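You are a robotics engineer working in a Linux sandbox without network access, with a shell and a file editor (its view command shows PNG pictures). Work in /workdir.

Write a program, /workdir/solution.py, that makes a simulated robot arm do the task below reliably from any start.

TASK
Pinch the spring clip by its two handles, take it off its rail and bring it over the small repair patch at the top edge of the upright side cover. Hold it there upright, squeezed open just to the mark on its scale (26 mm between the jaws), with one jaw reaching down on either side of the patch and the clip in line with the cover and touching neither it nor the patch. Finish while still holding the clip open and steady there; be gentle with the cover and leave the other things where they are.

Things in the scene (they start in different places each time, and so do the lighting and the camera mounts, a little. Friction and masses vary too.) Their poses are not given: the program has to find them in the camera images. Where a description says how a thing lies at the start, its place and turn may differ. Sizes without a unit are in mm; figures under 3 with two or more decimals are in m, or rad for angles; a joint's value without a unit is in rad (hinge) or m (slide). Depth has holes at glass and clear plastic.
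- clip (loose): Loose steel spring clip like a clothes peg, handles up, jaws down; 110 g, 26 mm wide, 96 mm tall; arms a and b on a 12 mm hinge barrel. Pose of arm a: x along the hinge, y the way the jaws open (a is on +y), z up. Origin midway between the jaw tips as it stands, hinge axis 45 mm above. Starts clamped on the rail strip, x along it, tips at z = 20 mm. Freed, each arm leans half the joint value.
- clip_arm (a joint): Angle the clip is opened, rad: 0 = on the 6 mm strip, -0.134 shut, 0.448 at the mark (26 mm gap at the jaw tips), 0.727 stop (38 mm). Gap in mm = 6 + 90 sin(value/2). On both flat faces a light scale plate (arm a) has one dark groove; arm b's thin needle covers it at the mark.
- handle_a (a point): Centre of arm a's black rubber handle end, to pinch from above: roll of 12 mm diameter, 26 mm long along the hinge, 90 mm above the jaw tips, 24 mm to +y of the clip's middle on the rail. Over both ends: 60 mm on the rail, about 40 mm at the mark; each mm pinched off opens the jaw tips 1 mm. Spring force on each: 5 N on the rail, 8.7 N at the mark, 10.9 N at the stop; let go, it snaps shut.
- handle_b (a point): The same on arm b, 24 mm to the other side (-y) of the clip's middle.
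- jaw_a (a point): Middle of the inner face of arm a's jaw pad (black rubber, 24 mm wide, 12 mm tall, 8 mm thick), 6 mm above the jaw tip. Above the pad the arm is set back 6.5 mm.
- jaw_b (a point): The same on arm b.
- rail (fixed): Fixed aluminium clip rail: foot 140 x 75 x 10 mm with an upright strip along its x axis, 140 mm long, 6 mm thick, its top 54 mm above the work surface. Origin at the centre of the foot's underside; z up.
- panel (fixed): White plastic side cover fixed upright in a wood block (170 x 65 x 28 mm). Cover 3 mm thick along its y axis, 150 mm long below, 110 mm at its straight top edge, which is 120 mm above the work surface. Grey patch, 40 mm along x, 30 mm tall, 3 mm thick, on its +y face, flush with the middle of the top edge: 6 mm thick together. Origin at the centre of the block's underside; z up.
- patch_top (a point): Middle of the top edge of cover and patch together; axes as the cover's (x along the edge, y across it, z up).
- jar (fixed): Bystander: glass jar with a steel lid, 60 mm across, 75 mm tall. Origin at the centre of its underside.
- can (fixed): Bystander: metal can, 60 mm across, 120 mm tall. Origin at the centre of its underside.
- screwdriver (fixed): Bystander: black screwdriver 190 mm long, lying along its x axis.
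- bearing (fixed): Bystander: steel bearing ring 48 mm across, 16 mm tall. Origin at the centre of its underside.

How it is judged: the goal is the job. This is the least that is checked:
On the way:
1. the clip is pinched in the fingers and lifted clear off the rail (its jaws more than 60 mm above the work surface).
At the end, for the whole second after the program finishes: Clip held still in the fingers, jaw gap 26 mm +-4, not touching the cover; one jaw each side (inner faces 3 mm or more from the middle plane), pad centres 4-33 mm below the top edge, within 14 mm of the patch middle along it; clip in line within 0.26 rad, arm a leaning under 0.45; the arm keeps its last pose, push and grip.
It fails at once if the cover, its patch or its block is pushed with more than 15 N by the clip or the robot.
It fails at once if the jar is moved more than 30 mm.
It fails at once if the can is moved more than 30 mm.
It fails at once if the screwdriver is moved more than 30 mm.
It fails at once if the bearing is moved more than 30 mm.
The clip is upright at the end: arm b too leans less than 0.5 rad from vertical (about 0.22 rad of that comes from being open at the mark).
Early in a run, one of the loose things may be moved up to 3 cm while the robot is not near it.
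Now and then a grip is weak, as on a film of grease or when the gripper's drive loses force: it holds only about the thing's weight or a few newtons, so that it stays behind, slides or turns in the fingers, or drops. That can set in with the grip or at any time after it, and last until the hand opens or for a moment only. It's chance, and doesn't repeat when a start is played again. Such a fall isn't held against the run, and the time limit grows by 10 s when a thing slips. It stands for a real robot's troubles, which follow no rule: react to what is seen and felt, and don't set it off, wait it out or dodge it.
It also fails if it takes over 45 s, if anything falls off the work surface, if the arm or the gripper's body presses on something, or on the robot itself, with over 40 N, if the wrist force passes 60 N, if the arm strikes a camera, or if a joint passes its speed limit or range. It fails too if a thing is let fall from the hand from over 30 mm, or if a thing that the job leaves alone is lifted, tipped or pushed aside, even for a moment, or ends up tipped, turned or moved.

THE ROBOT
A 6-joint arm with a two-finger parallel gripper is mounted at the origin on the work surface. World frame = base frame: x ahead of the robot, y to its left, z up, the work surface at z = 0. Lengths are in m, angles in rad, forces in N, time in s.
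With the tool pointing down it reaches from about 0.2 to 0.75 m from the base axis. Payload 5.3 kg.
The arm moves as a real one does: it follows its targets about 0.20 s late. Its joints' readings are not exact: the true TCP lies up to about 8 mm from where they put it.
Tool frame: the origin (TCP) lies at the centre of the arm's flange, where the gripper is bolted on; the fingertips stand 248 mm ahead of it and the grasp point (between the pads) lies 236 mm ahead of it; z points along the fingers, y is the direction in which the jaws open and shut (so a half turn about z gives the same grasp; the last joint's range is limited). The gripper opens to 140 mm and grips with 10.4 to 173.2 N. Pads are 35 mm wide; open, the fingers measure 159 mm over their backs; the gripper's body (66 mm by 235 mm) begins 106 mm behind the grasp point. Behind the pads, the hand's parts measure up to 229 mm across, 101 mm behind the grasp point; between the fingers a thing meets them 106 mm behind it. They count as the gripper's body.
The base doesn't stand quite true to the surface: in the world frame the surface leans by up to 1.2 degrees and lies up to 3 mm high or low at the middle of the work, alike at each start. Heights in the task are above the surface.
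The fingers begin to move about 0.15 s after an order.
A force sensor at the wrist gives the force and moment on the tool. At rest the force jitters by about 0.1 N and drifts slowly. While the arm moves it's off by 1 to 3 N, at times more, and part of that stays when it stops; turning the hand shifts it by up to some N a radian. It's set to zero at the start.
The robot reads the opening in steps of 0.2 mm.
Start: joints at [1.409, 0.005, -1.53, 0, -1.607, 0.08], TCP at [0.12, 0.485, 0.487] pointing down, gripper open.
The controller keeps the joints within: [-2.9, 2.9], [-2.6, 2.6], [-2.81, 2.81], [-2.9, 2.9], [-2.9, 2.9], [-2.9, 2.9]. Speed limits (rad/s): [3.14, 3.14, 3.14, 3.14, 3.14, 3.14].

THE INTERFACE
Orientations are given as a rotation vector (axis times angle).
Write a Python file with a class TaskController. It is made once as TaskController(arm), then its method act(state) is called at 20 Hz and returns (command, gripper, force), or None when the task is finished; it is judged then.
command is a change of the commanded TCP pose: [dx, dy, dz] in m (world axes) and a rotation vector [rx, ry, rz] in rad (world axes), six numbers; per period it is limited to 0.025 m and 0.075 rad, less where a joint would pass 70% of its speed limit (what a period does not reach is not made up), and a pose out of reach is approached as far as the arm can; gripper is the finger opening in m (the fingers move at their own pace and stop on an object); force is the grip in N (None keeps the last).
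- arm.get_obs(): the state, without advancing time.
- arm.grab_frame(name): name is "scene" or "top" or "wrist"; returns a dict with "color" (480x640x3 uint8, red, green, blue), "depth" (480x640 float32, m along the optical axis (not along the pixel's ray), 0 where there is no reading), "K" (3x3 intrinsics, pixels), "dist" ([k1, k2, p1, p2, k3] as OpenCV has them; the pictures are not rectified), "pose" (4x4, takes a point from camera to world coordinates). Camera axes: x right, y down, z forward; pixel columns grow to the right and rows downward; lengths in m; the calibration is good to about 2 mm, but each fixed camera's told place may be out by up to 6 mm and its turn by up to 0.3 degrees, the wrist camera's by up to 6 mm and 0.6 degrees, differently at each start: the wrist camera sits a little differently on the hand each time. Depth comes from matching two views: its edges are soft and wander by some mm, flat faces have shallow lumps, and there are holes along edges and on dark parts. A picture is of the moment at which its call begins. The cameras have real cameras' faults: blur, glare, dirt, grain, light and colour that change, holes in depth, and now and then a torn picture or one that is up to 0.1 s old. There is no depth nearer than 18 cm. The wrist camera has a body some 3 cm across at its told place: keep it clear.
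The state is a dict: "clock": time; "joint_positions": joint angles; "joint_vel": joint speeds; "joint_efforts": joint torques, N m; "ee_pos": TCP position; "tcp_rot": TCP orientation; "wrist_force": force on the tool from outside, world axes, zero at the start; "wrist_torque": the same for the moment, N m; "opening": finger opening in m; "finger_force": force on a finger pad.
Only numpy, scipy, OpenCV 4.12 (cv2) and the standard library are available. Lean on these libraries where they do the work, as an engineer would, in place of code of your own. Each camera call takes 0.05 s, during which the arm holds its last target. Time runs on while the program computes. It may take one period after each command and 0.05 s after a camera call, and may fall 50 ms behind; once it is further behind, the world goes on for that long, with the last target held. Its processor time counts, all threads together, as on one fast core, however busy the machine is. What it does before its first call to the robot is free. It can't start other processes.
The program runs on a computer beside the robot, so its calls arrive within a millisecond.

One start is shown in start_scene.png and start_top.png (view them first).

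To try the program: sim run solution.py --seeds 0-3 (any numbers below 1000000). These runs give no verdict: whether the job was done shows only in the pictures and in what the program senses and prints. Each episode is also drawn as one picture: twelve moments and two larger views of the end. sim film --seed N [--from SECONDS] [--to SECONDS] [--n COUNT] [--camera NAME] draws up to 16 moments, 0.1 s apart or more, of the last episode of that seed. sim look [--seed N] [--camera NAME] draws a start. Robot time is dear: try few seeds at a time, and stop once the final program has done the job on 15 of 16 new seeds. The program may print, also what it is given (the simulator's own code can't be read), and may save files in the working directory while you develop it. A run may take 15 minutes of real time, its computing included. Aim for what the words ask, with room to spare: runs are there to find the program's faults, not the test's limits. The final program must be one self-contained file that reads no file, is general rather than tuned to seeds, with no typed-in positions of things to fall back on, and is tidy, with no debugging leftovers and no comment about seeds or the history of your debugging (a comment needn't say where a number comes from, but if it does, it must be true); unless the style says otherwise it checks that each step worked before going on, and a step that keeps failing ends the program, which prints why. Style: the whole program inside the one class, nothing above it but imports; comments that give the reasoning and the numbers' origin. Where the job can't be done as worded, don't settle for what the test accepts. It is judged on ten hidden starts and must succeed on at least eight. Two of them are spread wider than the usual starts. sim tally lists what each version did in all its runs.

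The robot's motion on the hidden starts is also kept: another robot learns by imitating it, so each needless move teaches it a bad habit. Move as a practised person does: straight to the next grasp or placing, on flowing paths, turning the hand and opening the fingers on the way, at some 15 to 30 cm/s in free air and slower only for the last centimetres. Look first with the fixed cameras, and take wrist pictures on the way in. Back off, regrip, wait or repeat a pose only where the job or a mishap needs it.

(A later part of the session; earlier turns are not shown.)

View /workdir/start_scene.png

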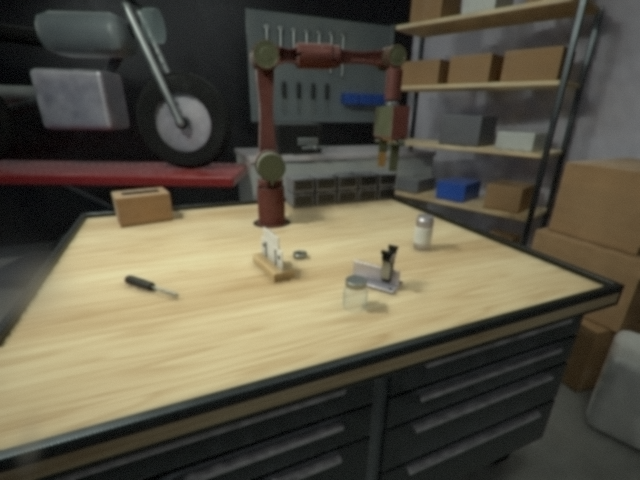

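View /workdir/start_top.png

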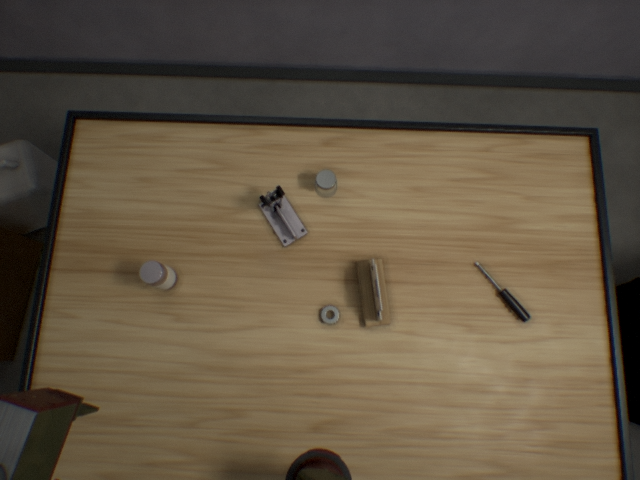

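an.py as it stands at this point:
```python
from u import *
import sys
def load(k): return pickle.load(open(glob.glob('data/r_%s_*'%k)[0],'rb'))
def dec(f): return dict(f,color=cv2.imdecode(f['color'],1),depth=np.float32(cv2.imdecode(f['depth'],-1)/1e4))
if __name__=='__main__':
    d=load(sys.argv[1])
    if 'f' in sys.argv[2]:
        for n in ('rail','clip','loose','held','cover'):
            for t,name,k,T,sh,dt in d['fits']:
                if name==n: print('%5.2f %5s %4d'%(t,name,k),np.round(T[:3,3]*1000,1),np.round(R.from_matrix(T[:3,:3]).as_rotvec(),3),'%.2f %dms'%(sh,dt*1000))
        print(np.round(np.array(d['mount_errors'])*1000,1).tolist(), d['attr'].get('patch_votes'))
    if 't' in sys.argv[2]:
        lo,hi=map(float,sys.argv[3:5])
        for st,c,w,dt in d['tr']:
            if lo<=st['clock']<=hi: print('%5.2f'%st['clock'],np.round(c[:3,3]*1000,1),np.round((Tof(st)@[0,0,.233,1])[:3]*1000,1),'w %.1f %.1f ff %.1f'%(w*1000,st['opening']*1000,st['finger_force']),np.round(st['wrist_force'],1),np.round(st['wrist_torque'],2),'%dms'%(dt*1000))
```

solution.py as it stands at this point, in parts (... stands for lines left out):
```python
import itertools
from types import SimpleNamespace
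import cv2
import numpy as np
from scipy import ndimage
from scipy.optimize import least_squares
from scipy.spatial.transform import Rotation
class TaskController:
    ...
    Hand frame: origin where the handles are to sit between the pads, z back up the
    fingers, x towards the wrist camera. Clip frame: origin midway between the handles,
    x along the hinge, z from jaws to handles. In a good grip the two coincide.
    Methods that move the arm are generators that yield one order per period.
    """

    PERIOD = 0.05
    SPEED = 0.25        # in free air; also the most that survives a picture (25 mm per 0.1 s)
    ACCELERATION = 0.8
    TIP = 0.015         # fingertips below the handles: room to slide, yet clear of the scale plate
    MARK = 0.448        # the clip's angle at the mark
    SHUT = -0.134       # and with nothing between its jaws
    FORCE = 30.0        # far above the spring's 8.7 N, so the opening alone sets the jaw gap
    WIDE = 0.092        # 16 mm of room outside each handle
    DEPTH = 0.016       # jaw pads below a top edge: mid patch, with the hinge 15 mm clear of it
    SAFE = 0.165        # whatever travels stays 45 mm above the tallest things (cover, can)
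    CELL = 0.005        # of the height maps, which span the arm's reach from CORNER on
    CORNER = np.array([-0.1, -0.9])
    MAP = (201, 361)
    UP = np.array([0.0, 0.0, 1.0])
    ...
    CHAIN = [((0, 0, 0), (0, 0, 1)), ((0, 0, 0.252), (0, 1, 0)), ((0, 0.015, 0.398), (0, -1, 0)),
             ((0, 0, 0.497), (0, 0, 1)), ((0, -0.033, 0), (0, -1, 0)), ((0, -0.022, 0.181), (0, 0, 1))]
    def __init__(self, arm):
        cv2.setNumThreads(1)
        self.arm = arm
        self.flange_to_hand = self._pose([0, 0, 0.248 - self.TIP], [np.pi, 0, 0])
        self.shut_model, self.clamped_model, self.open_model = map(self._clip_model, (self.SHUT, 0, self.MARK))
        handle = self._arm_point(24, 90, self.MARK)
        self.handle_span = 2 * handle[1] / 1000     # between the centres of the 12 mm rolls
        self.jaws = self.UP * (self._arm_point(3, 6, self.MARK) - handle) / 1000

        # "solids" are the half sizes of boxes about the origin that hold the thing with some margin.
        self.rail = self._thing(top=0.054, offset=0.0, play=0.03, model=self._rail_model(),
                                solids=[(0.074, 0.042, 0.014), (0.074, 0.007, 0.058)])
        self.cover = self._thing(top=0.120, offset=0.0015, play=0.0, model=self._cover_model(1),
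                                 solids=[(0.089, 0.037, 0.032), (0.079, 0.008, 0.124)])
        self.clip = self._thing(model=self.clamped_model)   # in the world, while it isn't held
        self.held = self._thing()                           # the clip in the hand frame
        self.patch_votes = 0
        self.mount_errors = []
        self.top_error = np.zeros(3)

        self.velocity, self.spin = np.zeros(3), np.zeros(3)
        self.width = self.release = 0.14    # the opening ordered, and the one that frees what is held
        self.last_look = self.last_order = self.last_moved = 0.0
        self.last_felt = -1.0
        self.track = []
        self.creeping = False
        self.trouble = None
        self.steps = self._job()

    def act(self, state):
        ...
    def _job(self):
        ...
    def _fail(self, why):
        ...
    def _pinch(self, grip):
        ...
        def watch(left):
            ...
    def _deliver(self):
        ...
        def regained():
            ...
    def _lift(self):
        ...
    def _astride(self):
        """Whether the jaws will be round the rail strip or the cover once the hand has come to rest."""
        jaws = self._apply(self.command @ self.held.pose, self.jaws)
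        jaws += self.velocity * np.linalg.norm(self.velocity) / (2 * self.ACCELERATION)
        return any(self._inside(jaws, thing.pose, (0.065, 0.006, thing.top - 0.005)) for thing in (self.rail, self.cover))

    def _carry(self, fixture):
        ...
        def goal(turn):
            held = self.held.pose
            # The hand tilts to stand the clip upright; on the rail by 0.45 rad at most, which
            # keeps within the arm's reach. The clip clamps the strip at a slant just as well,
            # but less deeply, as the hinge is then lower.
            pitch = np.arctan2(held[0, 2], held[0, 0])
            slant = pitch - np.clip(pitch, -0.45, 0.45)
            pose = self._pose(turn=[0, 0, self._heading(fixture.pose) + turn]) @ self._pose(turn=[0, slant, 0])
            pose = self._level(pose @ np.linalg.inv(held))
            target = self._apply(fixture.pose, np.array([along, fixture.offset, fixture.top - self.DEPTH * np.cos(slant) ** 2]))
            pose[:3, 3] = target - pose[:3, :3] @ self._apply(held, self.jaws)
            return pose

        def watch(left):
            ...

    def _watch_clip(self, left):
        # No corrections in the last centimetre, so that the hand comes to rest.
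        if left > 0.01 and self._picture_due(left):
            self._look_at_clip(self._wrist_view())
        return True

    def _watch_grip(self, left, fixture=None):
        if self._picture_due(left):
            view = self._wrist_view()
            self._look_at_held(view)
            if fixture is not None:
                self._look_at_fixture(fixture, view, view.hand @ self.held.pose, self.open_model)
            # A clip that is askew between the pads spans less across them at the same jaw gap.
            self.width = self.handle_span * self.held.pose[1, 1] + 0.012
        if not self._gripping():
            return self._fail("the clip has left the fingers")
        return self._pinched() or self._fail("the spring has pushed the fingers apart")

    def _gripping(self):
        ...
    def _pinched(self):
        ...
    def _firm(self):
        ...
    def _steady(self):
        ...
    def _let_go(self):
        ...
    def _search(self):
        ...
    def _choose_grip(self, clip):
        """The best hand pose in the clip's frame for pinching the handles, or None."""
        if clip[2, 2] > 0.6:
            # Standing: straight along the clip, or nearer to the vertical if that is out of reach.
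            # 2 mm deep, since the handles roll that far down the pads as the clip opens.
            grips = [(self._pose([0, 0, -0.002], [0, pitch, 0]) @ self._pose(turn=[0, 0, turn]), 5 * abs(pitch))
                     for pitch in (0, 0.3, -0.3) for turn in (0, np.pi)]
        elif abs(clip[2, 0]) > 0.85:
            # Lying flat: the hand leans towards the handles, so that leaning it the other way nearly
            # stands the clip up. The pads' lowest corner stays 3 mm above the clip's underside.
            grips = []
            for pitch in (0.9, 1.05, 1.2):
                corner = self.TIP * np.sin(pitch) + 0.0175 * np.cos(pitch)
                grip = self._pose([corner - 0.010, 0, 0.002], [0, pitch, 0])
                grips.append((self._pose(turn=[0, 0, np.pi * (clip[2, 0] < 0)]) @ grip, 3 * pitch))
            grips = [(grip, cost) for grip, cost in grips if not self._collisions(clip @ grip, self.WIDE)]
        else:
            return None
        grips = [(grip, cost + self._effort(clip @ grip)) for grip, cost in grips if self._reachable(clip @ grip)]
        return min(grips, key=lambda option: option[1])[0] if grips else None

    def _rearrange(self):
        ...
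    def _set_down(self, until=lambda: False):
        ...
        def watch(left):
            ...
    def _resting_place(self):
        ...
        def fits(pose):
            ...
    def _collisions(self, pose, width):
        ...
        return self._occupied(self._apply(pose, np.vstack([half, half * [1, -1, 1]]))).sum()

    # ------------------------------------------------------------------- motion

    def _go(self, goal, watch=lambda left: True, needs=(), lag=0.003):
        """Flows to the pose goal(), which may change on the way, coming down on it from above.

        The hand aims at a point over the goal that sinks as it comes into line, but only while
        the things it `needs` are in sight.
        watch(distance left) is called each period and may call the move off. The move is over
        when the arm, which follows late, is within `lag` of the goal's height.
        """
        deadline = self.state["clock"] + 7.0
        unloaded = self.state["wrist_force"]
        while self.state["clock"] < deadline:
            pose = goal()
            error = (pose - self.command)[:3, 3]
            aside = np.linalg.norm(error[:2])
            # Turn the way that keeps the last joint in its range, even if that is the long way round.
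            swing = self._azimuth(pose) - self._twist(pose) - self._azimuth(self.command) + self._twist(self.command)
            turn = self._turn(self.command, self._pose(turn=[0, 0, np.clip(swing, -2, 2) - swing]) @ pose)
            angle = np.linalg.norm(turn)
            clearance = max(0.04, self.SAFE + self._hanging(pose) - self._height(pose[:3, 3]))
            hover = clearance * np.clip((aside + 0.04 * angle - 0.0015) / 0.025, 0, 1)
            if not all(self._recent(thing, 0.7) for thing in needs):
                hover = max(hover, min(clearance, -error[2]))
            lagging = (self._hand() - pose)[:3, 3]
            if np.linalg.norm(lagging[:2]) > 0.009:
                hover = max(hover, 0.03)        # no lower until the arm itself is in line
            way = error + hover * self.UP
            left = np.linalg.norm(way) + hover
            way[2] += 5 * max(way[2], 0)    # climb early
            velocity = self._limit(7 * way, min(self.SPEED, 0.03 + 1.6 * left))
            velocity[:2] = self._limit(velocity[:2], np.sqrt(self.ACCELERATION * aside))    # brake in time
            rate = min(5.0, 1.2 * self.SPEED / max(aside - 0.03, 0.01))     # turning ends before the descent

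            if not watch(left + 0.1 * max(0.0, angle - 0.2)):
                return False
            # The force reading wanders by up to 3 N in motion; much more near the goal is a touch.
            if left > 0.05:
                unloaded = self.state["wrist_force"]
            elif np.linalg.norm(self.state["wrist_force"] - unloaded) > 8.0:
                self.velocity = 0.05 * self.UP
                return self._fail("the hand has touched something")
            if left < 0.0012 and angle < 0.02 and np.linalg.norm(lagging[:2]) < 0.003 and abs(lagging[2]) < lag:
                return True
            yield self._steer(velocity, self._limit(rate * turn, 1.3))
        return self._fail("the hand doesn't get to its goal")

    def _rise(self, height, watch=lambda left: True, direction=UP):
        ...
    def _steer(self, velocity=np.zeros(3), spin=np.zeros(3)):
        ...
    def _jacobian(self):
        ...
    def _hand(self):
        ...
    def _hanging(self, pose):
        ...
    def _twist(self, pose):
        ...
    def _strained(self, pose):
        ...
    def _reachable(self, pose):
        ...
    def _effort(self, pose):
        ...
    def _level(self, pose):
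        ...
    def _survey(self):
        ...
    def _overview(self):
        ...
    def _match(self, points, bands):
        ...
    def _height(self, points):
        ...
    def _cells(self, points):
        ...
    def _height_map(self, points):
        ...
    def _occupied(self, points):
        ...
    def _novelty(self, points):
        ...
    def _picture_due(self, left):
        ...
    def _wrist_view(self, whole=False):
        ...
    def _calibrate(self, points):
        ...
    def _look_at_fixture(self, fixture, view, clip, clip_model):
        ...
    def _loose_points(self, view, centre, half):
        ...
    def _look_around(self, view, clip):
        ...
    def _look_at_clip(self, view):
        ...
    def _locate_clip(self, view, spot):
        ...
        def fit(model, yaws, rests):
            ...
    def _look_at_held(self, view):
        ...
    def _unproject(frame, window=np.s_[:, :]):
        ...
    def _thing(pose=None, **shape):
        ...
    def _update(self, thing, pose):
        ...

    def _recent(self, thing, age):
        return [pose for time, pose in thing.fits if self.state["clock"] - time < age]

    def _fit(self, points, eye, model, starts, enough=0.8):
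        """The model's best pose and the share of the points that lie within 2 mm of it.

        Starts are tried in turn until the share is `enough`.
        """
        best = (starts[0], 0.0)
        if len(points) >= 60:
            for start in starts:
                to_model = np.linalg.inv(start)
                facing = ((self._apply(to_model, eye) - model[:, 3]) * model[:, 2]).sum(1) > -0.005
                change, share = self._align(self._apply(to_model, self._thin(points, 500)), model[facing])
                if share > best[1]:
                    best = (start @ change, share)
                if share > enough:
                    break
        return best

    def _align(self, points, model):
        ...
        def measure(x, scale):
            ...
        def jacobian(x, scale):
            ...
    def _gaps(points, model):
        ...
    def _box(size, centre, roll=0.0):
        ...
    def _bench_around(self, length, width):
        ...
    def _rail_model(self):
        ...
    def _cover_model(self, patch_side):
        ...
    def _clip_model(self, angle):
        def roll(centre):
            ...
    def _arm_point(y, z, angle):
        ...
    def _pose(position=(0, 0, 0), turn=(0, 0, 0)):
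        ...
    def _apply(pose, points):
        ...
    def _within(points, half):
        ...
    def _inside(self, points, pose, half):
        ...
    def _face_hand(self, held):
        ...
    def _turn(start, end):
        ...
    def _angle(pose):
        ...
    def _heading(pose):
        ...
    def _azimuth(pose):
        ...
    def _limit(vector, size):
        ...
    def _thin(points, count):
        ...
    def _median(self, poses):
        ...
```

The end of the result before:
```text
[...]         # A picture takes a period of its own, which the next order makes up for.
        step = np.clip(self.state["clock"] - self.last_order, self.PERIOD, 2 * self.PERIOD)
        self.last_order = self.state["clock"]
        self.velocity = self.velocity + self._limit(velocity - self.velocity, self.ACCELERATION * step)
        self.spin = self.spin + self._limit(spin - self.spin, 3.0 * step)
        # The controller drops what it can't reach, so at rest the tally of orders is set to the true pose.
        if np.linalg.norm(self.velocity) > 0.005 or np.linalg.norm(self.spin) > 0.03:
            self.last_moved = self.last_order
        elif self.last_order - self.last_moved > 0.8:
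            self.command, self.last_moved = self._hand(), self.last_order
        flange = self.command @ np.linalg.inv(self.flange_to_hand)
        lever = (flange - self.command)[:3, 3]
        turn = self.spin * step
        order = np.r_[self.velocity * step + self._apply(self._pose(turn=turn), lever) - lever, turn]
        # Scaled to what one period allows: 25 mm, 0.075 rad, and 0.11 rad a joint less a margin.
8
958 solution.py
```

```bash
cd /workdir; python3 - <<'E'
s=open('solution.py').read()
def rep(a,b,n=1):
    global s
    assert s.count(a)>=1,a
    s=s.replace(a,b)
rep("if not all(self._recent(thing, 0.7) for thing in needs):","if error[2] < -0.012 and not all(self._recent(thing, 0.7) for thing in needs):")
rep('''but only while
        the things it `needs` are in sight.
        watch(distance left) is called each period and may call the move off. The move is over
        when the arm, which follows late, is within `lag` of the goal's height.''','''but (short of
        the last centimetre) only while the things it `needs` are in sight. watch(distance left)
        is called each period and may call the move off. The move is over when the arm, which
        follows late, is within `lag` of the goal's height.''')
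rep("# in free air; also the most that survives a picture (25 mm per 0.1 s)\n    ACCELERATION = 0.8","# in free air: one 25 mm order has to last 0.1 s when a picture is taken\n    ACCELERATION = 0.8  # under a tenth of gravity, so the clip's grip hardly feels it")
rep("roll that far down","roll about that far down")
rep('''        # "solids" are the half sizes of boxes about the origin that hold the thing with some margin.
''','''        # The jaws go astride the edge at height `top`, `offset` from the thing's middle plane and
        # within `play` of its middle along it. `solids` are the half sizes of boxes about its
        # origin that hold it with a few mm of margin.
''')
rep("regained","sound")
rep('''        return any(self._inside(jaws, thing.pose, (0.065, 0.006, thing.top - 0.005)) for thing in (self.rail, self.cover))''','''        return any(self._inside(jaws, thing.pose, (0.065, 0.006, thing.top - 0.005))
                   for thing in (self.rail, self.cover))''')
rep('''            target = self._apply(fixture.pose, np.array([along, fixture.offset, fixture.top - self.DEPTH * np.cos(slant) ** 2]))
''','''            height = fixture.top - self.DEPTH * np.cos(slant) ** 2
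            target = self._apply(fixture.pose, np.array([along, fixture.offset, height]))
''')
open('solution.py','w').write(s)
E
sed -n '472,$p' solution.py | head -330; awk 'length>120 {print NR}' solution.py; grep -o 'def [a-z_]*' solution.py | sort | uniq -d
```

```text
        turn = self.spin * step
        order = np.r_[self.velocity * step + self._apply(self._pose(turn=turn), lever) - lever, turn]
        # Scaled to what one period allows: 25 mm, 0.075 rad, and 0.11 rad a joint less a margin.
        joints = np.linalg.lstsq(self._jacobian(), order, rcond=1e-3)[0]
        order /= max(1.0, np.linalg.norm(order[:3]) / 0.025, np.linalg.norm(turn) / 0.074, abs(joints).max() / 0.08)
        moved = self._pose(turn=order[3:]) @ flange
        moved[:3, 3] = flange[:3, 3] + order[:3]
        self.command = moved @ self.flange_to_hand
        return order, self.width, self.FORCE

    def _jacobian(self):
        frame, joints = np.eye(4), []
        for angle, (link, axis) in zip(self.state["joint_positions"], self.CHAIN):
            frame = frame @ self._pose(link, np.multiply(axis, angle))
            joints.append((frame[:3, 3], frame[:3, :3] @ axis))
        return np.array([np.r_[np.cross(axis, frame[:3, 3] - place), axis] for place, axis in joints]).T

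    def _hand(self):
        return self._pose(self.state["ee_pos"], self.state["tcp_rot"]) @ self.flange_to_hand

    def _hanging(self, pose):
        """How far the fingers, or the clip in them, reach below the hand at this pose."""
        if self.held.pose is None:
            return self.TIP
        return max(self.TIP, pose[2, 3] - self._apply(pose @ self.held.pose, self.shut_model[:, 3])[:, 2].min())

    def _twist(self, pose):
        """Roughly the last joint's angle: zero with the wrist camera facing away from the base."""
        return (self._azimuth(pose) - self._heading(pose) + np.pi) % (2 * np.pi) - np.pi

    def _strained(self, pose):
        """Whether, on the way down to this pose, the elbow would be straight or the hand near the forearm."""
        shoulder, upper_arm, forearm, _, flange = (link[2] for link, _ in self.CHAIN[1:])
        axis = pose[:3, 2]
        wrist = pose[:3, 3] + (0.248 - self.TIP + flange) * axis + (max(0.07, 0.21 - pose[2, 3]) - shoulder) * self.UP
        span = np.linalg.norm(wrist)
        if span > 0.985 * (upper_arm + forearm):
            return True
        slope = np.arcsin(wrist[2] / span) - np.arccos((span ** 2 + forearm ** 2 - upper_arm ** 2) / (2 * span * forearm))
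        to_elbow = -np.r_[np.cos(slope) * wrist[:2] / np.linalg.norm(wrist[:2]), np.sin(slope)]
        # The upper corners of the gripper's body and the camera, as seen from the wrist.
        corners = np.array([[0, 0.118, -flange], [0, -0.118, -flange], [0.11, 0, -flange - 0.03]]) @ pose[:3, :3].T
        return bool(np.any((corners @ to_elbow > 0) & (np.linalg.norm(np.cross(corners, to_elbow), axis=1) < 0.11)))

    def _reachable(self, pose):
        return not self._strained(pose) and abs(self._twist(pose)) < 2.3

    def _effort(self, pose):
        """How far the last joint has to turn, and much more if the pose is out of reach."""
        twist = self._twist(pose)
        return abs(twist - self._twist(self.command)) + 100 * self._strained(pose) + 100 * (abs(twist) > 2.3)

    def _level(self, pose):
        """Takes 0.03 rad off a pose's tilt, so that the hand doesn't follow the noise of the fits."""
        tilt = np.cross(pose[:3, 2], self.UP)
        level = self._pose(turn=self._limit(tilt, 0.03)) @ pose
        level[:3, 3] = pose[:3, 3]
        return level

    # ------------------------------------------------------------- top camera

    def _survey(self):
        """Finds the bench's plane, the cover, the rail and the clip, and maps everything else."""
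        frame = self.arm.grab_frame("wrist")
        self.mount = np.linalg.inv(self._hand()) @ frame["pose"]
        self._calibrate(self._apply(self.mount, self._unproject(frame)))

        points = self._overview()
        sample = points[::20]
        self.bench = least_squares(lambda c: sample[:, :2] @ c[:2] + c[2] - sample[:, 2], np.zeros(3),
                                   loss="soft_l1", f_scale=0.002).x
        seen = np.zeros(self.MAP, np.uint8)
        seen[self._cells(points)] = 1
        # Small holes closed, and then 60 mm taken off all round, so that the bench's rim is left out.
        self.surveyed = cv2.erode(cv2.dilate(seen, np.ones((25, 25))), np.ones((49, 49)), borderValue=0)
        self.floor = 0.0    # how far above that plane the wrist camera sees the bench
        # Block, sheet, bare bench around. Seen from this far, thin upright parts blur and look lower.
        self.cover.pose = self._match(points, [((170, 65), (0, 0), 20, 160), ((120, 10), (0, 0), 40, 160),
                                               ((200, 95), (180, 75), 0, 15)])
        if self.cover.pose is None:
            return False
        points = points[~self._inside(points, self.cover.pose, (0.1, 0.048, 0.2))]
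        # Whole footprint, strip, foot beside the strip, bare bench around.
        self.rail.pose = self._match(points, [((140, 75), (0, 0), 6, 160), ((140, 10), (0, 0), 20, 160),
                                              ((140, 75), (140, 20), 5, 25), ((170, 105), (150, 85), 0, 7)])
        if self.rail.pose is None:
            return False
        on_rail = self._inside(points, self.rail.pose, (0.092, 0.053, 0.2))
        clip = points[on_rail & (self._height(points) > 0.07)]
        if len(clip) < 10:
            return False
        along = np.median(self._apply(np.linalg.inv(self.rail.pose), clip)[:, 0])
        self.clip.pose = self.rail.pose @ self._pose([along, 0, 0.110])
        # The bystanders, widened by the camera's error; lumps in the bare bench reach about 10 mm.
        others = cv2.medianBlur(self._height_map(points[~on_rail]), 3)
        self.others = cv2.dilate(others * (others > 0.012), np.ones((5, 5)))
        return True

    def _overview(self):
        """The top camera's points within reach, without the robot and the smeared depth around it."""
        frame = self.arm.grab_frame("top")
        points = self._apply(frame["pose"], self._unproject(frame)) + self.top_error
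        valid = frame["depth"] > 0
        robot = np.zeros(valid.shape, np.uint8)
        robot[valid] = points[:, 2] > 0.16
        clear = cv2.dilate(robot, np.ones((11, 11)))[valid] == 0
        reach = np.hypot(points[:, 0], points[:, 1])
        return points[clear & (reach > 0.17) & (reach < 0.9) & (points[:, 2] > -0.03)]

    def _match(self, points, bands):
        """The place and heading at which the height map best fits all bands, or None.

        A band is (outer size, inner size, lowest, highest): a rectangular area with the range
        of heights expected in it. The score is the product of the shares that are in range.
        """
        heights = self._height_map(points)
        cells = np.argwhere(heights > 0.028)
        if not len(cells):
            return None
        windows = np.lib.stride_tricks.sliding_window_view(np.pad(heights * 1000, 22), (45, 45))
        windows = windows[tuple(cells.T)].reshape(len(cells), -1)
        u, v = np.mgrid[-22:23, -22:23].reshape(2, -1, 1) * self.CELL * 1000
        yaws = np.radians(np.arange(-90, 90, 3))
        x, y = abs(u * np.cos(yaws) + v * np.sin(yaws)), abs(v * np.cos(yaws) - u * np.sin(yaws))
        score = 1.0
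        for outer, inner, low, high in bands:
            area = (x < outer[0] / 2) & (y < outer[1] / 2) & ~((x < inner[0] / 2) & (y < inner[1] / 2))
            score = score * (np.float32((windows >= low) & (windows < high)) @ np.float32(area / area.sum(0)))
        if score.max() < 0.2:       # the rail scores about 0.55, a bystander under 0.15
            return None
        cell, yaw = np.unravel_index(score.argmax(), score.shape)
        place = np.r_[cells[cell] * self.CELL + self.CORNER, 0]
        return self._pose(place - self._height(place) * self.UP, yaws[yaw] * self.UP)

    def _height(self, points):
        return points[..., 2] - points[..., :2] @ self.bench[:2] - self.bench[2]

    def _cells(self, points):
        return tuple(np.clip(np.round((points[:, :2] - self.CORNER) / self.CELL), 0, np.subtract(self.MAP, 1)).astype(int).T)

    def _height_map(self, points):
        heights = np.full(self.MAP, -1, np.float32)
        np.maximum.at(heights, self._cells(points), np.float32(self._height(points)))
        return np.maximum(np.where(heights < -0.5, cv2.dilate(heights, np.ones((3, 3))), heights), 0)

    def _occupied(self, points):
        """Which points lie in the rail, the cover or a bystander."""
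        top = self.others[self._cells(points)]
        inside = (top > 0) & (self._height(points) < top + self.floor + 0.005)
        for fixture in (self.rail, self.cover):
            for half in fixture.solids:
                inside |= self._inside(points, fixture.pose, half)
        return inside

    def _novelty(self, points):
        """The middle of the largest patch of things that weren't there at the survey, or None."""
        height = self._height(points) - self.floor
        reach = np.hypot(points[:, 0], points[:, 1])
        surveyed = self.surveyed[self._cells(points)] > 0
        points = points[(height > 0.016) & (height < 0.21) & (reach > 0.2) & (reach < 0.85) & surveyed]
        # Rail and cover may be known only from the top camera yet, so give them its error's room.
        for shift in np.array([[0, 0, 0], [1, 0, 0], [-1, 0, 0], [0, 1, 0], [0, -1, 0], [0, 0, -1]]) * 0.008:
            points = points[~self._occupied(points + shift)]
        counts = np.zeros(self.MAP, np.float32)
        np.add.at(counts, self._cells(points), 1)
        # Depth smeared off an edge is sparse, so only cells with a few points count.
        density = cv2.GaussianBlur(np.float32(counts >= 3), (0, 0), 3)
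        if density.max() < 0.2:
            return None
        spot = np.array(np.unravel_index(density.argmax(), density.shape)) * self.CELL + self.CORNER
        return np.median(points[np.linalg.norm(points[:, :2] - spot, axis=1) < 0.05], 0)

    # ------------------------------------------------------------- wrist camera

    def _picture_due(self, left):
        """Each picture holds the arm up for a period, so none are taken in mid travel."""
        return left < 0.22 and self.state["clock"] - self.last_look > (0.12 if left < 0.12 else 0.22)

    def _wrist_view(self, whole=False):
        """Points in the hand frame without the fingers, the camera's place there, the hand's pose."""
        self.last_look = self.state["clock"]
        frame = self.arm.grab_frame("wrist")
        # The part around the fingers is all that matters on the way in, and much quicker to work on.
        points = self._apply(self.mount, self._unproject(frame, np.s_[:, :] if whole else np.s_[80:320, 130:480]))
        hand = frame["pose"] @ np.linalg.inv(self.mount)
        half = self.state["opening"] / 2
        if abs(2 * half - self.WIDE) < 0.001 and self.width == self.WIDE and self._height(hand[:3, 3]) > 0.15:
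            self._calibrate(points)
        error = np.median(self.mount_errors, 0) if self.mount_errors else np.zeros(3)
        points -= error
        x, y, z = points.T
        fingers = (abs(x) < 0.035) & (abs(y) > half - 0.002) & (abs(y) < half + 0.04) & (z > -self.TIP - 0.007)
        return SimpleNamespace(points=points[~fingers], eye=self.mount[:3, 3] - error, hand=hand)

    def _calibrate(self, points):
        """Measures the error of the camera's mount from where it sees the pad that faces it."""
        half = self.state["opening"] / 2
        x, y, z = points[self._inside(points, self._pose([0, half, 0]), (0.03, 0.022, 0.028))].T
        face = (abs(x) < 0.008) & (z > 0.003)
        if face.sum() < 50:
            return
        side = np.median(y[face])
        edge = (abs(y - side - 0.006) < 0.003) & (z > 0) & (x > 0.005)
        pad = (abs(y - side) < 0.001) & (abs(x) < 0.013)
        if edge.sum() > 20 and pad.sum() > 100:
            # Depth rounds edges off. Measured: the finger's front shows at x = 16 mm, and the
            # pad's points end 6.5 mm above a surface that the fingertip touches.
            self.mount_errors.append([np.median(x[edge]) - 0.016, side - half,
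                                      np.percentile(z[pad], 3) + self.TIP - 0.0065])

    def _look_at_fixture(self, fixture, view, clip, clip_model):
        """Refits the rail or the cover, leaving out the points of the clip at the pose `clip`."""
        length, width, _ = fixture.solids[0]
        local = self._apply(np.linalg.inv(fixture.pose) @ view.hand, view.points)
        points = self._apply(fixture.pose, local[self._within(local, (length + 0.015, width + 0.015, fixture.top + 0.012))])
        # The thin upright part has few points but matters most, so it gets its own share.
        upper = self._height(points) > 0.6 * fixture.top
        points = np.vstack([self._thin(points[upper], 300), self._thin(points[~upper], 300)])
        gaps = self._gaps(self._apply(np.linalg.inv(clip), points), clip_model)
        points = points[np.linalg.norm(gaps, axis=1) > 0.004]
        starts = [fixture.pose @ self._pose([0, aside, 0]) for aside in ((0,) if fixture.fits else (0, 0.012, -0.012))]
        pose, share = self._fit(points, self._apply(view.hand, view.eye), fixture.model, starts, enough=0.75)
        if share < 0.65 or (self._height(points) > 0.6 * fixture.top).sum() < 25:
            return
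        x, y, z = self._apply(np.linalg.inv(pose), points).T
        # Only an end of the foot, with the bench beyond it, tells where the thing lies along its length.
        middle = abs(y) < width - 0.008
        if not any(min((middle & (abs(end * x - length + 0.012) < 0.008) & (z > 0.006)).sum(),
                       (middle & (abs(end * x - length - 0.006) < 0.008) & (z < 0.004)).sum()) >= 4 for end in (1, -1)):
            pose = pose @ self._pose([(fixture.pose - pose)[:3, 3] @ pose[:3, 0], 0, 0])
        if fixture is self.rail and not fixture.fits:
            # What the top camera got wrong about the rail, it got wrong about everything.
            self.top_error = (pose - fixture.pose)[:3, 3]
            self.others = ndimage.shift(self.others, self.top_error[:2] / self.CELL, order=0)
            if not self.cover.fits:
                self.cover.pose = self._pose(self.top_error) @ self.cover.pose
        self._update(fixture, pose)
        self.floor = self._height(fixture.pose[:3, 3])
        if fixture is self.cover:
            # The patch is on the side where points stand 2.5 to 6.5 mm proud of the sheet's middle.
            self.patch_votes += np.sign(y[(abs(x) < 0.02) & (z > 0.1) & (abs(abs(y) - 0.0045) < 0.002)]).sum()
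            if self.patch_votes * fixture.offset < 0:
                fixture.offset = -fixture.offset
                fixture.model = self._cover_model(np.sign(fixture.offset))

    def _loose_points(self, view, centre, half):
        """World points in a box about the pose `centre` that belong to nothing fixed."""
        points = self._apply(view.hand, view.points[self._inside(view.points, np.linalg.inv(view.hand) @ centre, half)])
        points = points[self._height(points) > self.floor + 0.007]
        return points[~self._occupied(points)]

    def _look_around(self, view, clip):
        for fixture in (self.rail, self.cover):
            if self._inside(clip[:3, 3], fixture.pose, (0.17, 0.13, 0.25)):
                self._look_at_fixture(fixture, view, clip, self.clip.model)

    def _look_at_clip(self, view):
        clip = self.clip.pose
        self._look_around(view, clip)
        middle = clip @ self._pose([0, 0, -0.035])
        points = self._loose_points(view, middle, (0.06, 0.06, 0.065))
        if len(points) < 100:
            return False
        # The second start is for a clip that has been moved since it was last seen.
        moved = self._pose((np.median(points, 0) - middle[:3, 3]) * [1, 1, 0]) @ clip
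        pose, share = self._fit(points, self._apply(view.hand, view.eye), self.clip.model, [clip, moved])
        if share > 0.6:
            self._update(self.clip, pose)
        return share > 0.6

    def _locate_clip(self, view, spot):
        """Fits the clip at `spot` from every way it can come to rest; True if one of them fits."""
        if spot is None:
            return False
        self._look_around(view, self._pose(spot))
        around = self._apply(view.hand, view.points)
        around = around[np.linalg.norm(around[:, :2] - spot[:2], axis=1) < 0.12]
        if len(around) < 2000:
            return False
        height = self._height(around)
        self.floor = np.median(height[height < np.percentile(height, 10) + 0.005])
        points = self._loose_points(view, self._pose(spot), (0.075, 0.075, 0.075))
        if len(points) < 300:
            return False
        centre = np.median(points, 0) - 0.008 * self.UP
        eye = self._apply(view.hand, view.eye)

        def fit(model, yaws, rests):
            starts = [self._pose(centre, yaw * self.UP) @ self._pose(turn=rest) @ self._pose([0, 0, 0.035])
                      for rest in rests for yaw in yaws]
            return (*self._fit(self._thin(points, 200), eye, model, starts, enough=0.87), model)

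        # Standing: clamped on an edge, or shut and leaning on it. Fallen: flat, on its side, on its handles.
        fixture = min((self.rail, self.cover), key=lambda thing: np.linalg.norm(thing.pose[:2, 3] - spot[:2]))
        leans = [[0, 0, 0], [0, 0.5, 0], [0, -0.5, 0], [0.5, 0, 0], [-0.5, 0, 0]]
        fits = [fit(model, [self._heading(fixture.pose)], leans) for model in (self.clamped_model, self.shut_model)]
        if max(share for _, share, _ in fits) < 0.8:
            fits.append(fit(self.shut_model, np.arange(8) * np.pi / 4, [[0, np.pi / 2, 0], [1.35, 0, 0], [np.pi, 0, 0]]))
        pose, share, model = max(fits, key=lambda fit: fit[1])
        if share > 0.6:
            self.clip = self._thing(model=model)
            self._update(self.clip, pose)
        return share > 0.6

    def _look_at_held(self, view):
        held = self.held.pose
        points = self._loose_points(view, view.hand @ held @ self._pose([0, 0, -0.045]), (0.045, 0.045, 0.062))
        # The further starts are for a clip that has turned in the fingers.
        starts = [held @ self._pose(turn=turn) for turn in ([0, 0, 0], [0.3, 0, 0], [-0.3, 0, 0], [0, 0.4, 0], [0, -0.4, 0])]
        pose, share = self._fit(self._apply(np.linalg.inv(view.hand), points), view.eye, self.open_model, starts, enough=0.6)
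        if share > 0.6:
            self._update(self.held, pose)

    @staticmethod
    def _unproject(frame, window=np.s_[:, :]):
        """The pixels that have depth, as points in the camera's frame."""
        valid = np.zeros(frame["depth"].shape, bool)
        valid[window] = frame["depth"][window] > 0
        rows, columns = np.nonzero(valid)
        lens, distortion = frame["K"], np.array(frame["dist"], float)
        if distortion.any() and len(rows):
            x, y = cv2.undistortPoints(np.float32(np.c_[columns, rows])[:, None], lens, distortion)[:, 0].T
        else:
            x, y = (columns - lens[0, 2]) / lens[0, 0], (rows - lens[1, 2]) / lens[1, 1]
        z = frame["depth"][valid]
        return np.c_[x * z, y * z, z]

    # ------------------------------------------------------------------ fitting

    @staticmethod
510
610
686
769
780
781
def watch
```

```bash
cd /workdir; python3 - <<'E'
s=open('solution.py').read()
def rep(a,b,n=1):
    global s
    assert s.count(a)>=1,a
    s=s.replace(a,b)
rep('''        slope = np.arcsin(wrist[2] / span) - np.arccos((span ** 2 + forearm ** 2 - upper_arm ** 2) / (2 * span * forearm))
''','''        at_wrist = np.arccos(min(1.0, (span ** 2 + forearm ** 2 - upper_arm ** 2) / (2 * span * forearm)))
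        slope = np.arcsin(wrist[2] / span) - at_wrist
''')
rep("# The upper corners of the gripper's body and the camera, as seen from the wrist.","# The upper corners of the gripper's body and the camera, as seen from the wrist, have to\n        # stay 0.11 m from the forearm's axis: its radius and as much again.")
rep("its radius and as much again.","roughly twice its radius.")
rep('''        return tuple(np.clip(np.round((points[:, :2] - self.CORNER) / self.CELL), 0, np.subtract(self.MAP, 1)).astype(int).T)''','''        cells = np.round((points[:, :2] - self.CORNER) / self.CELL).astype(int)
        return tuple(np.clip(cells, 0, np.subtract(self.MAP, 1)).T)''')
rep('''        points = self._apply(fixture.pose, local[self._within(local, (length + 0.015, width + 0.015, fixture.top + 0.012))])
''','''        local = local[self._within(local, (length + 0.025, width + 0.015, fixture.top + 0.012))]
        points = self._apply(fixture.pose, local)
''')
rep('''            fits.append(fit(self.shut_model, np.arange(8) * np.pi / 4, [[0, np.pi / 2, 0], [1.35, 0, 0], [np.pi, 0, 0]]))''','''            rests = [[0, np.pi / 2, 0], [1.35, 0, 0], [np.pi, 0, 0]]
            fits.append(fit(self.shut_model, np.arange(8) * np.pi / 4, rests))''')
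rep('''        starts = [held @ self._pose(turn=turn) for turn in ([0, 0, 0], [0.3, 0, 0], [-0.3, 0, 0], [0, 0.4, 0], [0, -0.4, 0])]
        pose, share = self._fit(self._apply(np.linalg.inv(view.hand), points), view.eye, self.open_model, starts, enough=0.6)
''','''        turns = ([0, 0, 0], [0.3, 0, 0], [-0.3, 0, 0], [0, 0.4, 0], [0, -0.4, 0])
        pose, share = self._fit(self._apply(np.linalg.inv(view.hand), points), view.eye, self.open_model,
                                [held @ self._pose(turn=turn) for turn in turns], enough=0.6)
''')
rep('''        if spot is None:
            return False
        self._look_around''','''        self._look_around''')
rep("if score.max() < 0.2:       # the rail scores about 0.55, a bystander under 0.15","if score.max() < 0.18:      # the cover scores about 0.9, the rail 0.55, a bystander under 0.15")
rep("        else:\n            x, y = (columns","        else:       # much quicker, which counts for the pictures taken in motion\n            x, y = (columns")
rep("        Starts are tried in turn until the share is `enough`.","        Starts are tried in turn until the share is `enough`. A true fit takes in 0.8 to 0.95\n        of the points from close by, the rest being depth smeared off edges.")
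rep('''    def _look_around(self, view, clip):
''','''    def _look_around(self, view, clip):
        """Refits whichever of rail and cover is near the clip, so that their points can be told from its."""
''')
rep('''    def _look_at_clip(self, view):
''','''    def _look_at_clip(self, view):
        """Refits the clip where it stands or lies; True if it was seen there."""
''')
rep('''    def _look_at_held(self, view):
''','''    def _look_at_held(self, view):
        """Refits the clip in the fingers."""
''')
rep('''    def _watch_grip(self, left, fixture=None):
''','''    def _watch_grip(self, left, fixture=None):
        """Keeps the held clip and its destination up to date; False once the pinch is lost."""
''')
rep('''    def _reachable(self, pose):
''','''    def _reachable(self, pose):
        # The last joint goes to 2.9 rad, but tilting the hand can add 0.5 rad to the twist.
''')
open('solution.py','w').write(s)
E
awk 'length>120 {print NR}' solution.py; md5sum solution.py; sim run solution.py --seeds 1000-1007 | tee out.txt | grep -v printed
```

```text
974fe09801a2616f0e2212d69c7697df  solution.py
seed 1000: ran (9.17 s, 0.07 s of it while the program computed)
  peaks (forces smoothed over 0.04 s; joint_speed as a share of its limit): {'wrist_N': 3.11, 'joint_speed': 0.3}
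    Done: the clip is held open at its mark, astride the patch.
seed 1001: ran (11.11 s, 0.06 s of it while the program computed)
  peaks (forces smoothed over 0.04 s; joint_speed as a share of its limit): {'wrist_N': 3.26, 'joint_speed': 0.28}
    Done: the clip is held open at its mark, astride the patch.
seed 1002: ran (8.62 s, 0.07 s of it while the program computed)
  peaks (forces smoothed over 0.04 s; joint_speed as a share of its limit): {'wrist_N': 3.02, 'joint_speed': 0.19}
    Done: the clip is held open at its mark, astride the patch.
seed 1003: ran (9.1 s, 0.05 s of it while the program computed)
  peaks (forces smoothed over 0.04 s; joint_speed as a share of its limit): {'wrist_N': 2.98, 'joint_speed': 0.21}
    Done: the clip is held open at its mark, astride the patch.
seed 1004: ran (10.86 s, 0.06 s of it while the program computed)
  peaks (forces smoothed over 0.04 s; joint_speed as a share of its limit): {'wrist_N': 3.18, 'joint_speed': 0.26}
    Done: the clip is held open at its mark, astride the patch.
seed 1005: ran (11.02 s, 0.07 s of it while the program computed)
  peaks (forces smoothed over 0.04 s; joint_speed as a share of its limit): {'wrist_N': 2.96, 'joint_speed': 0.23}
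    Done: the clip is held open at its mark, astride the patch.
seed 1006: ran (8.86 s, 0.06 s of it while the program computed)
  peaks (forces smoothed over 0.04 s; joint_speed as a share of its limit): {'wrist_N': 3.23, 'joint_speed': 0.22}
    Done: the clip is held open at its mark, astride the patch.
seed 1007: ran (9.02 s, 0.07 s of it while the program computed)
  peaks (forces smoothed over 0.04 s; joint_speed as a share of its limit): {'wrist_N': 2.51, 'joint_speed': 0.15}
    Done: the clip is held open at its mark, astride the patch.
seed 1000 drawn, picture: /workdir/pics/film_75_1000.png
seed 1001 drawn, picture: /workdir/pics/film_75_1001.png
seed 1002 drawn, picture: /workdir/pics/film_75_1002.png
seed 1003 drawn, picture: /workdir/pics/film_75_1003.png
seed 1004 drawn, picture: /workdir/pics/film_75_1004.png
seed 1005 drawn, picture: /workdir/pics/film_75_1005.png
seed 1006 drawn, picture: /workdir/pics/film_75_1006.png
seed 1007 drawn, picture: /workdir/pics/film_75_1007.png
8 run
```

```bash
cd /workdir; sim run solution.py --seeds 1008-1015 | tee out2.txt | grep -v -e printed -e drawn; python3 - <<'E'
import cv2,numpy as np,re
P=re.findall(r'picture: (\S+)',open('out.txt').read()+open('out2.txt').read())
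ims=[]
for p in P:
    a=cv2.imread(p)[675:,:600][195:285,240:330]; a=np.uint8(255*(a/a.max())**.7)
    a=cv2.resize(a,(400,400),interpolation=cv2.INTER_CUBIC); cv2.putText(a,p[-8:-4],(5,20),0,.6,(0,0,255),2); ims.append(a)
cv2.imwrite('a.png',np.vstack([np.hstack(ims[i:i+4]) for i in range(0,16,4)]))
E
```

View /workdir/a.png

```text
seed 1008: ran (9.57 s, 0.07 s of it while the program computed)
  peaks (forces smoothed over 0.04 s; joint_speed as a share of its limit): {'wrist_N': 2.55, 'joint_speed': 0.16}
    Done: the clip is held open at its mark, astride the patch.
seed 1009: ran (10.15 s, 0.1 s of it while the program computed)
  peaks (forces smoothed over 0.04 s; joint_speed as a share of its limit): {'wrist_N': 2.95, 'joint_speed': 0.22}
    Done: the clip is held open at its mark, astride the patch.
seed 1010: ran (8.32 s, 0.07 s of it while the program computed)
  peaks (forces smoothed over 0.04 s; joint_speed as a share of its limit): {'wrist_N': 3.08, 'joint_speed': 0.18}
    Done: the clip is held open at its mark, astride the patch.
seed 1011: ran (8.87 s, 0.07 s of it while the program computed)
  peaks (forces smoothed over 0.04 s; joint_speed as a share of its limit): {'wrist_N': 3.0, 'joint_speed': 0.25}
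    Done: the clip is held open at its mark, astride the patch.
seed 1012: ran (9.32 s, 0.07 s of it while the program computed)
  peaks (forces smoothed over 0.04 s; joint_speed as a share of its limit): {'wrist_N': 3.05, 'joint_speed': 0.5}
    Done: the clip is held open at its mark, astride the patch.
seed 1013: ran (10.52 s, 0.07 s of it while the program computed)
  peaks (forces smoothed over 0.04 s; joint_speed as a share of its limit): {'wrist_N': 2.99, 'joint_speed': 0.24}
    Done: the clip is held open at its mark, astride the patch.
seed 1014: ran (8.7 s, 0.05 s of it while the program computed)
  peaks (forces smoothed over 0.04 s; joint_speed as a share of its limit): {'wrist_N': 2.96, 'joint_speed': 0.17}
    Done: the clip is held open at its mark, astride the patch.
seed 1015: ran (8.45 s, 0.05 s of it while the program computed)
  peaks (forces smoothed over 0.04 s; joint_speed as a share of its limit): {'wrist_N': 3.08, 'joint_speed': 0.23}
    Done: the clip is held open at its mark, astride the patch.
8 run
```

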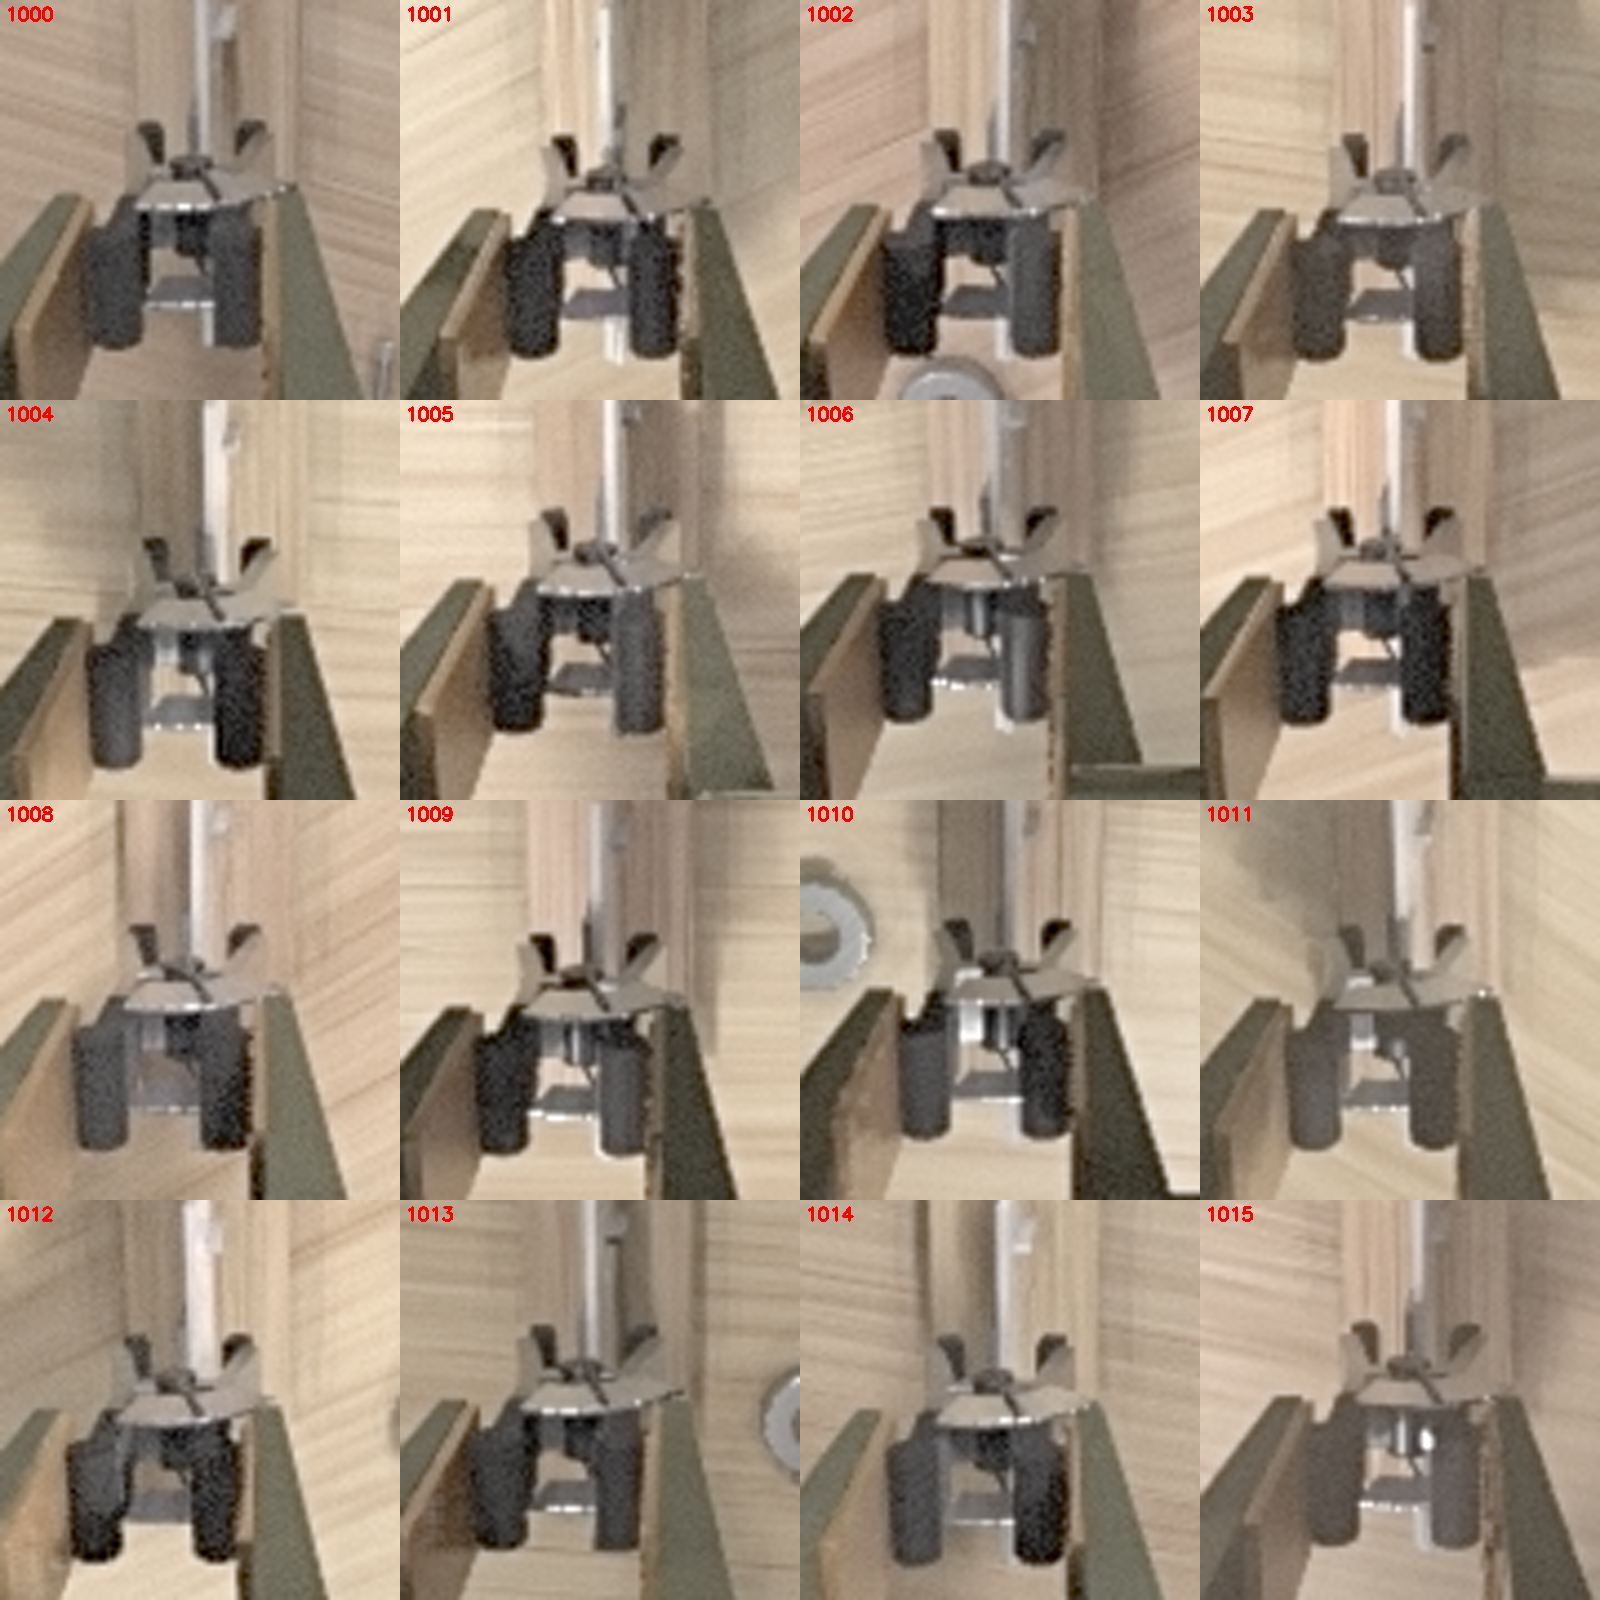

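```bash
cd /workdir; cat > t7.py <<'E'
from an import *
from solution import TaskController as C
class A:
    def grab_frame(s,n): return s.f[n]
d=load(3855); a=A(); c=C(a); fr=d['frames']
a.f={n:dec(f) for n,t,f in fr[:2]}; c.state=fr[0][1]; c._survey(); c.mount_errors=d['mount_errors']
for i,(n,st,f) in enumerate(fr):
    if n=='top' and i>2:
        a.f={'top':dec(f),'wrist':dec(fr[i-1][2])}; c.state=st; c.command=c._hand()
        v=c._wrist_view(True); s=c._novelty(np.vstack([c._apply(v.hand,v.points),c._overview()]))
        print(round(st['clock'],1),c._locate_clip(v,s),c.clip.pose[:3,2:].T.round(3).tolist(),c._choose_grip(c.clip.pose) is not None)
c.held=c._thing(pose=np.eye(4)); print(c._resting_place()[:3,3])
E
python3 t7.py; md5sum solution.py; sim tally | tail -30; mkdir -p scratch; mv *.py out*.txt a*.png b.png c.png data scratch/; mv scratch/solution.py .; rm -rf __pycache__; ls
```

```text
10.1 True [[-0.972, 0.236, 0.013], [0.53, 0.075, 0.02]] True
17.7 True [[-0.473, 0.056, 0.879], [0.589, -0.11, 0.127]] True
[ 0.5    -0.18    0.0936]
974fe09801a2616f0e2212d69c7697df  solution.py
versions 1-9: 33 runs
version 10, dev.py: 4 runs, on seeds 10,15-17; peak wrist force 16 N, highest fall 110 mm
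version 11, dev.py: 4 runs, on seeds 10,17-19; peak wrist force 43 N, highest fall 113 mm
version 12, dev.py: 4 runs, on seeds 18-21; peak wrist force 44 N, highest fall 131 mm
version 13, dev.py: 4 runs, on seeds 18,22-24; peak wrist force 11 N, highest fall 113 mm
version 14, dev.py: 12 runs, on seeds 100-111; peak wrist force 3 N, highest fall 0 mm
version 15, dev_moved.py: 1 runs, on seeds 200; peak wrist force 3 N, highest fall 0 mm
version 16, dev_nosqueeze.py: 1 runs, on seeds 201; peak wrist force 3 N, highest fall 0 mm
version 17, dev_behind.py: 1 runs, on seeds 202; peak wrist force 4 N, highest fall 0 mm
version 18, dev_slid.py: 1 runs, on seeds 203; peak wrist force 3 N, highest fall 0 mm
version 19, dev_weakdrive.py: 1 runs, on seeds 204; peak wrist force 4 N, highest fall 4 mm
version 20, dev_creep.py: 1 runs, on seeds 205; peak wrist force 3 N, highest fall 0 mm
version 21, solution.py as it stands: 16 runs, on seeds 1000-1015; peak wrist force 3 N, highest fall 0 mm
pics
scratch
solution.py
start_scene.png
start_top.png
```

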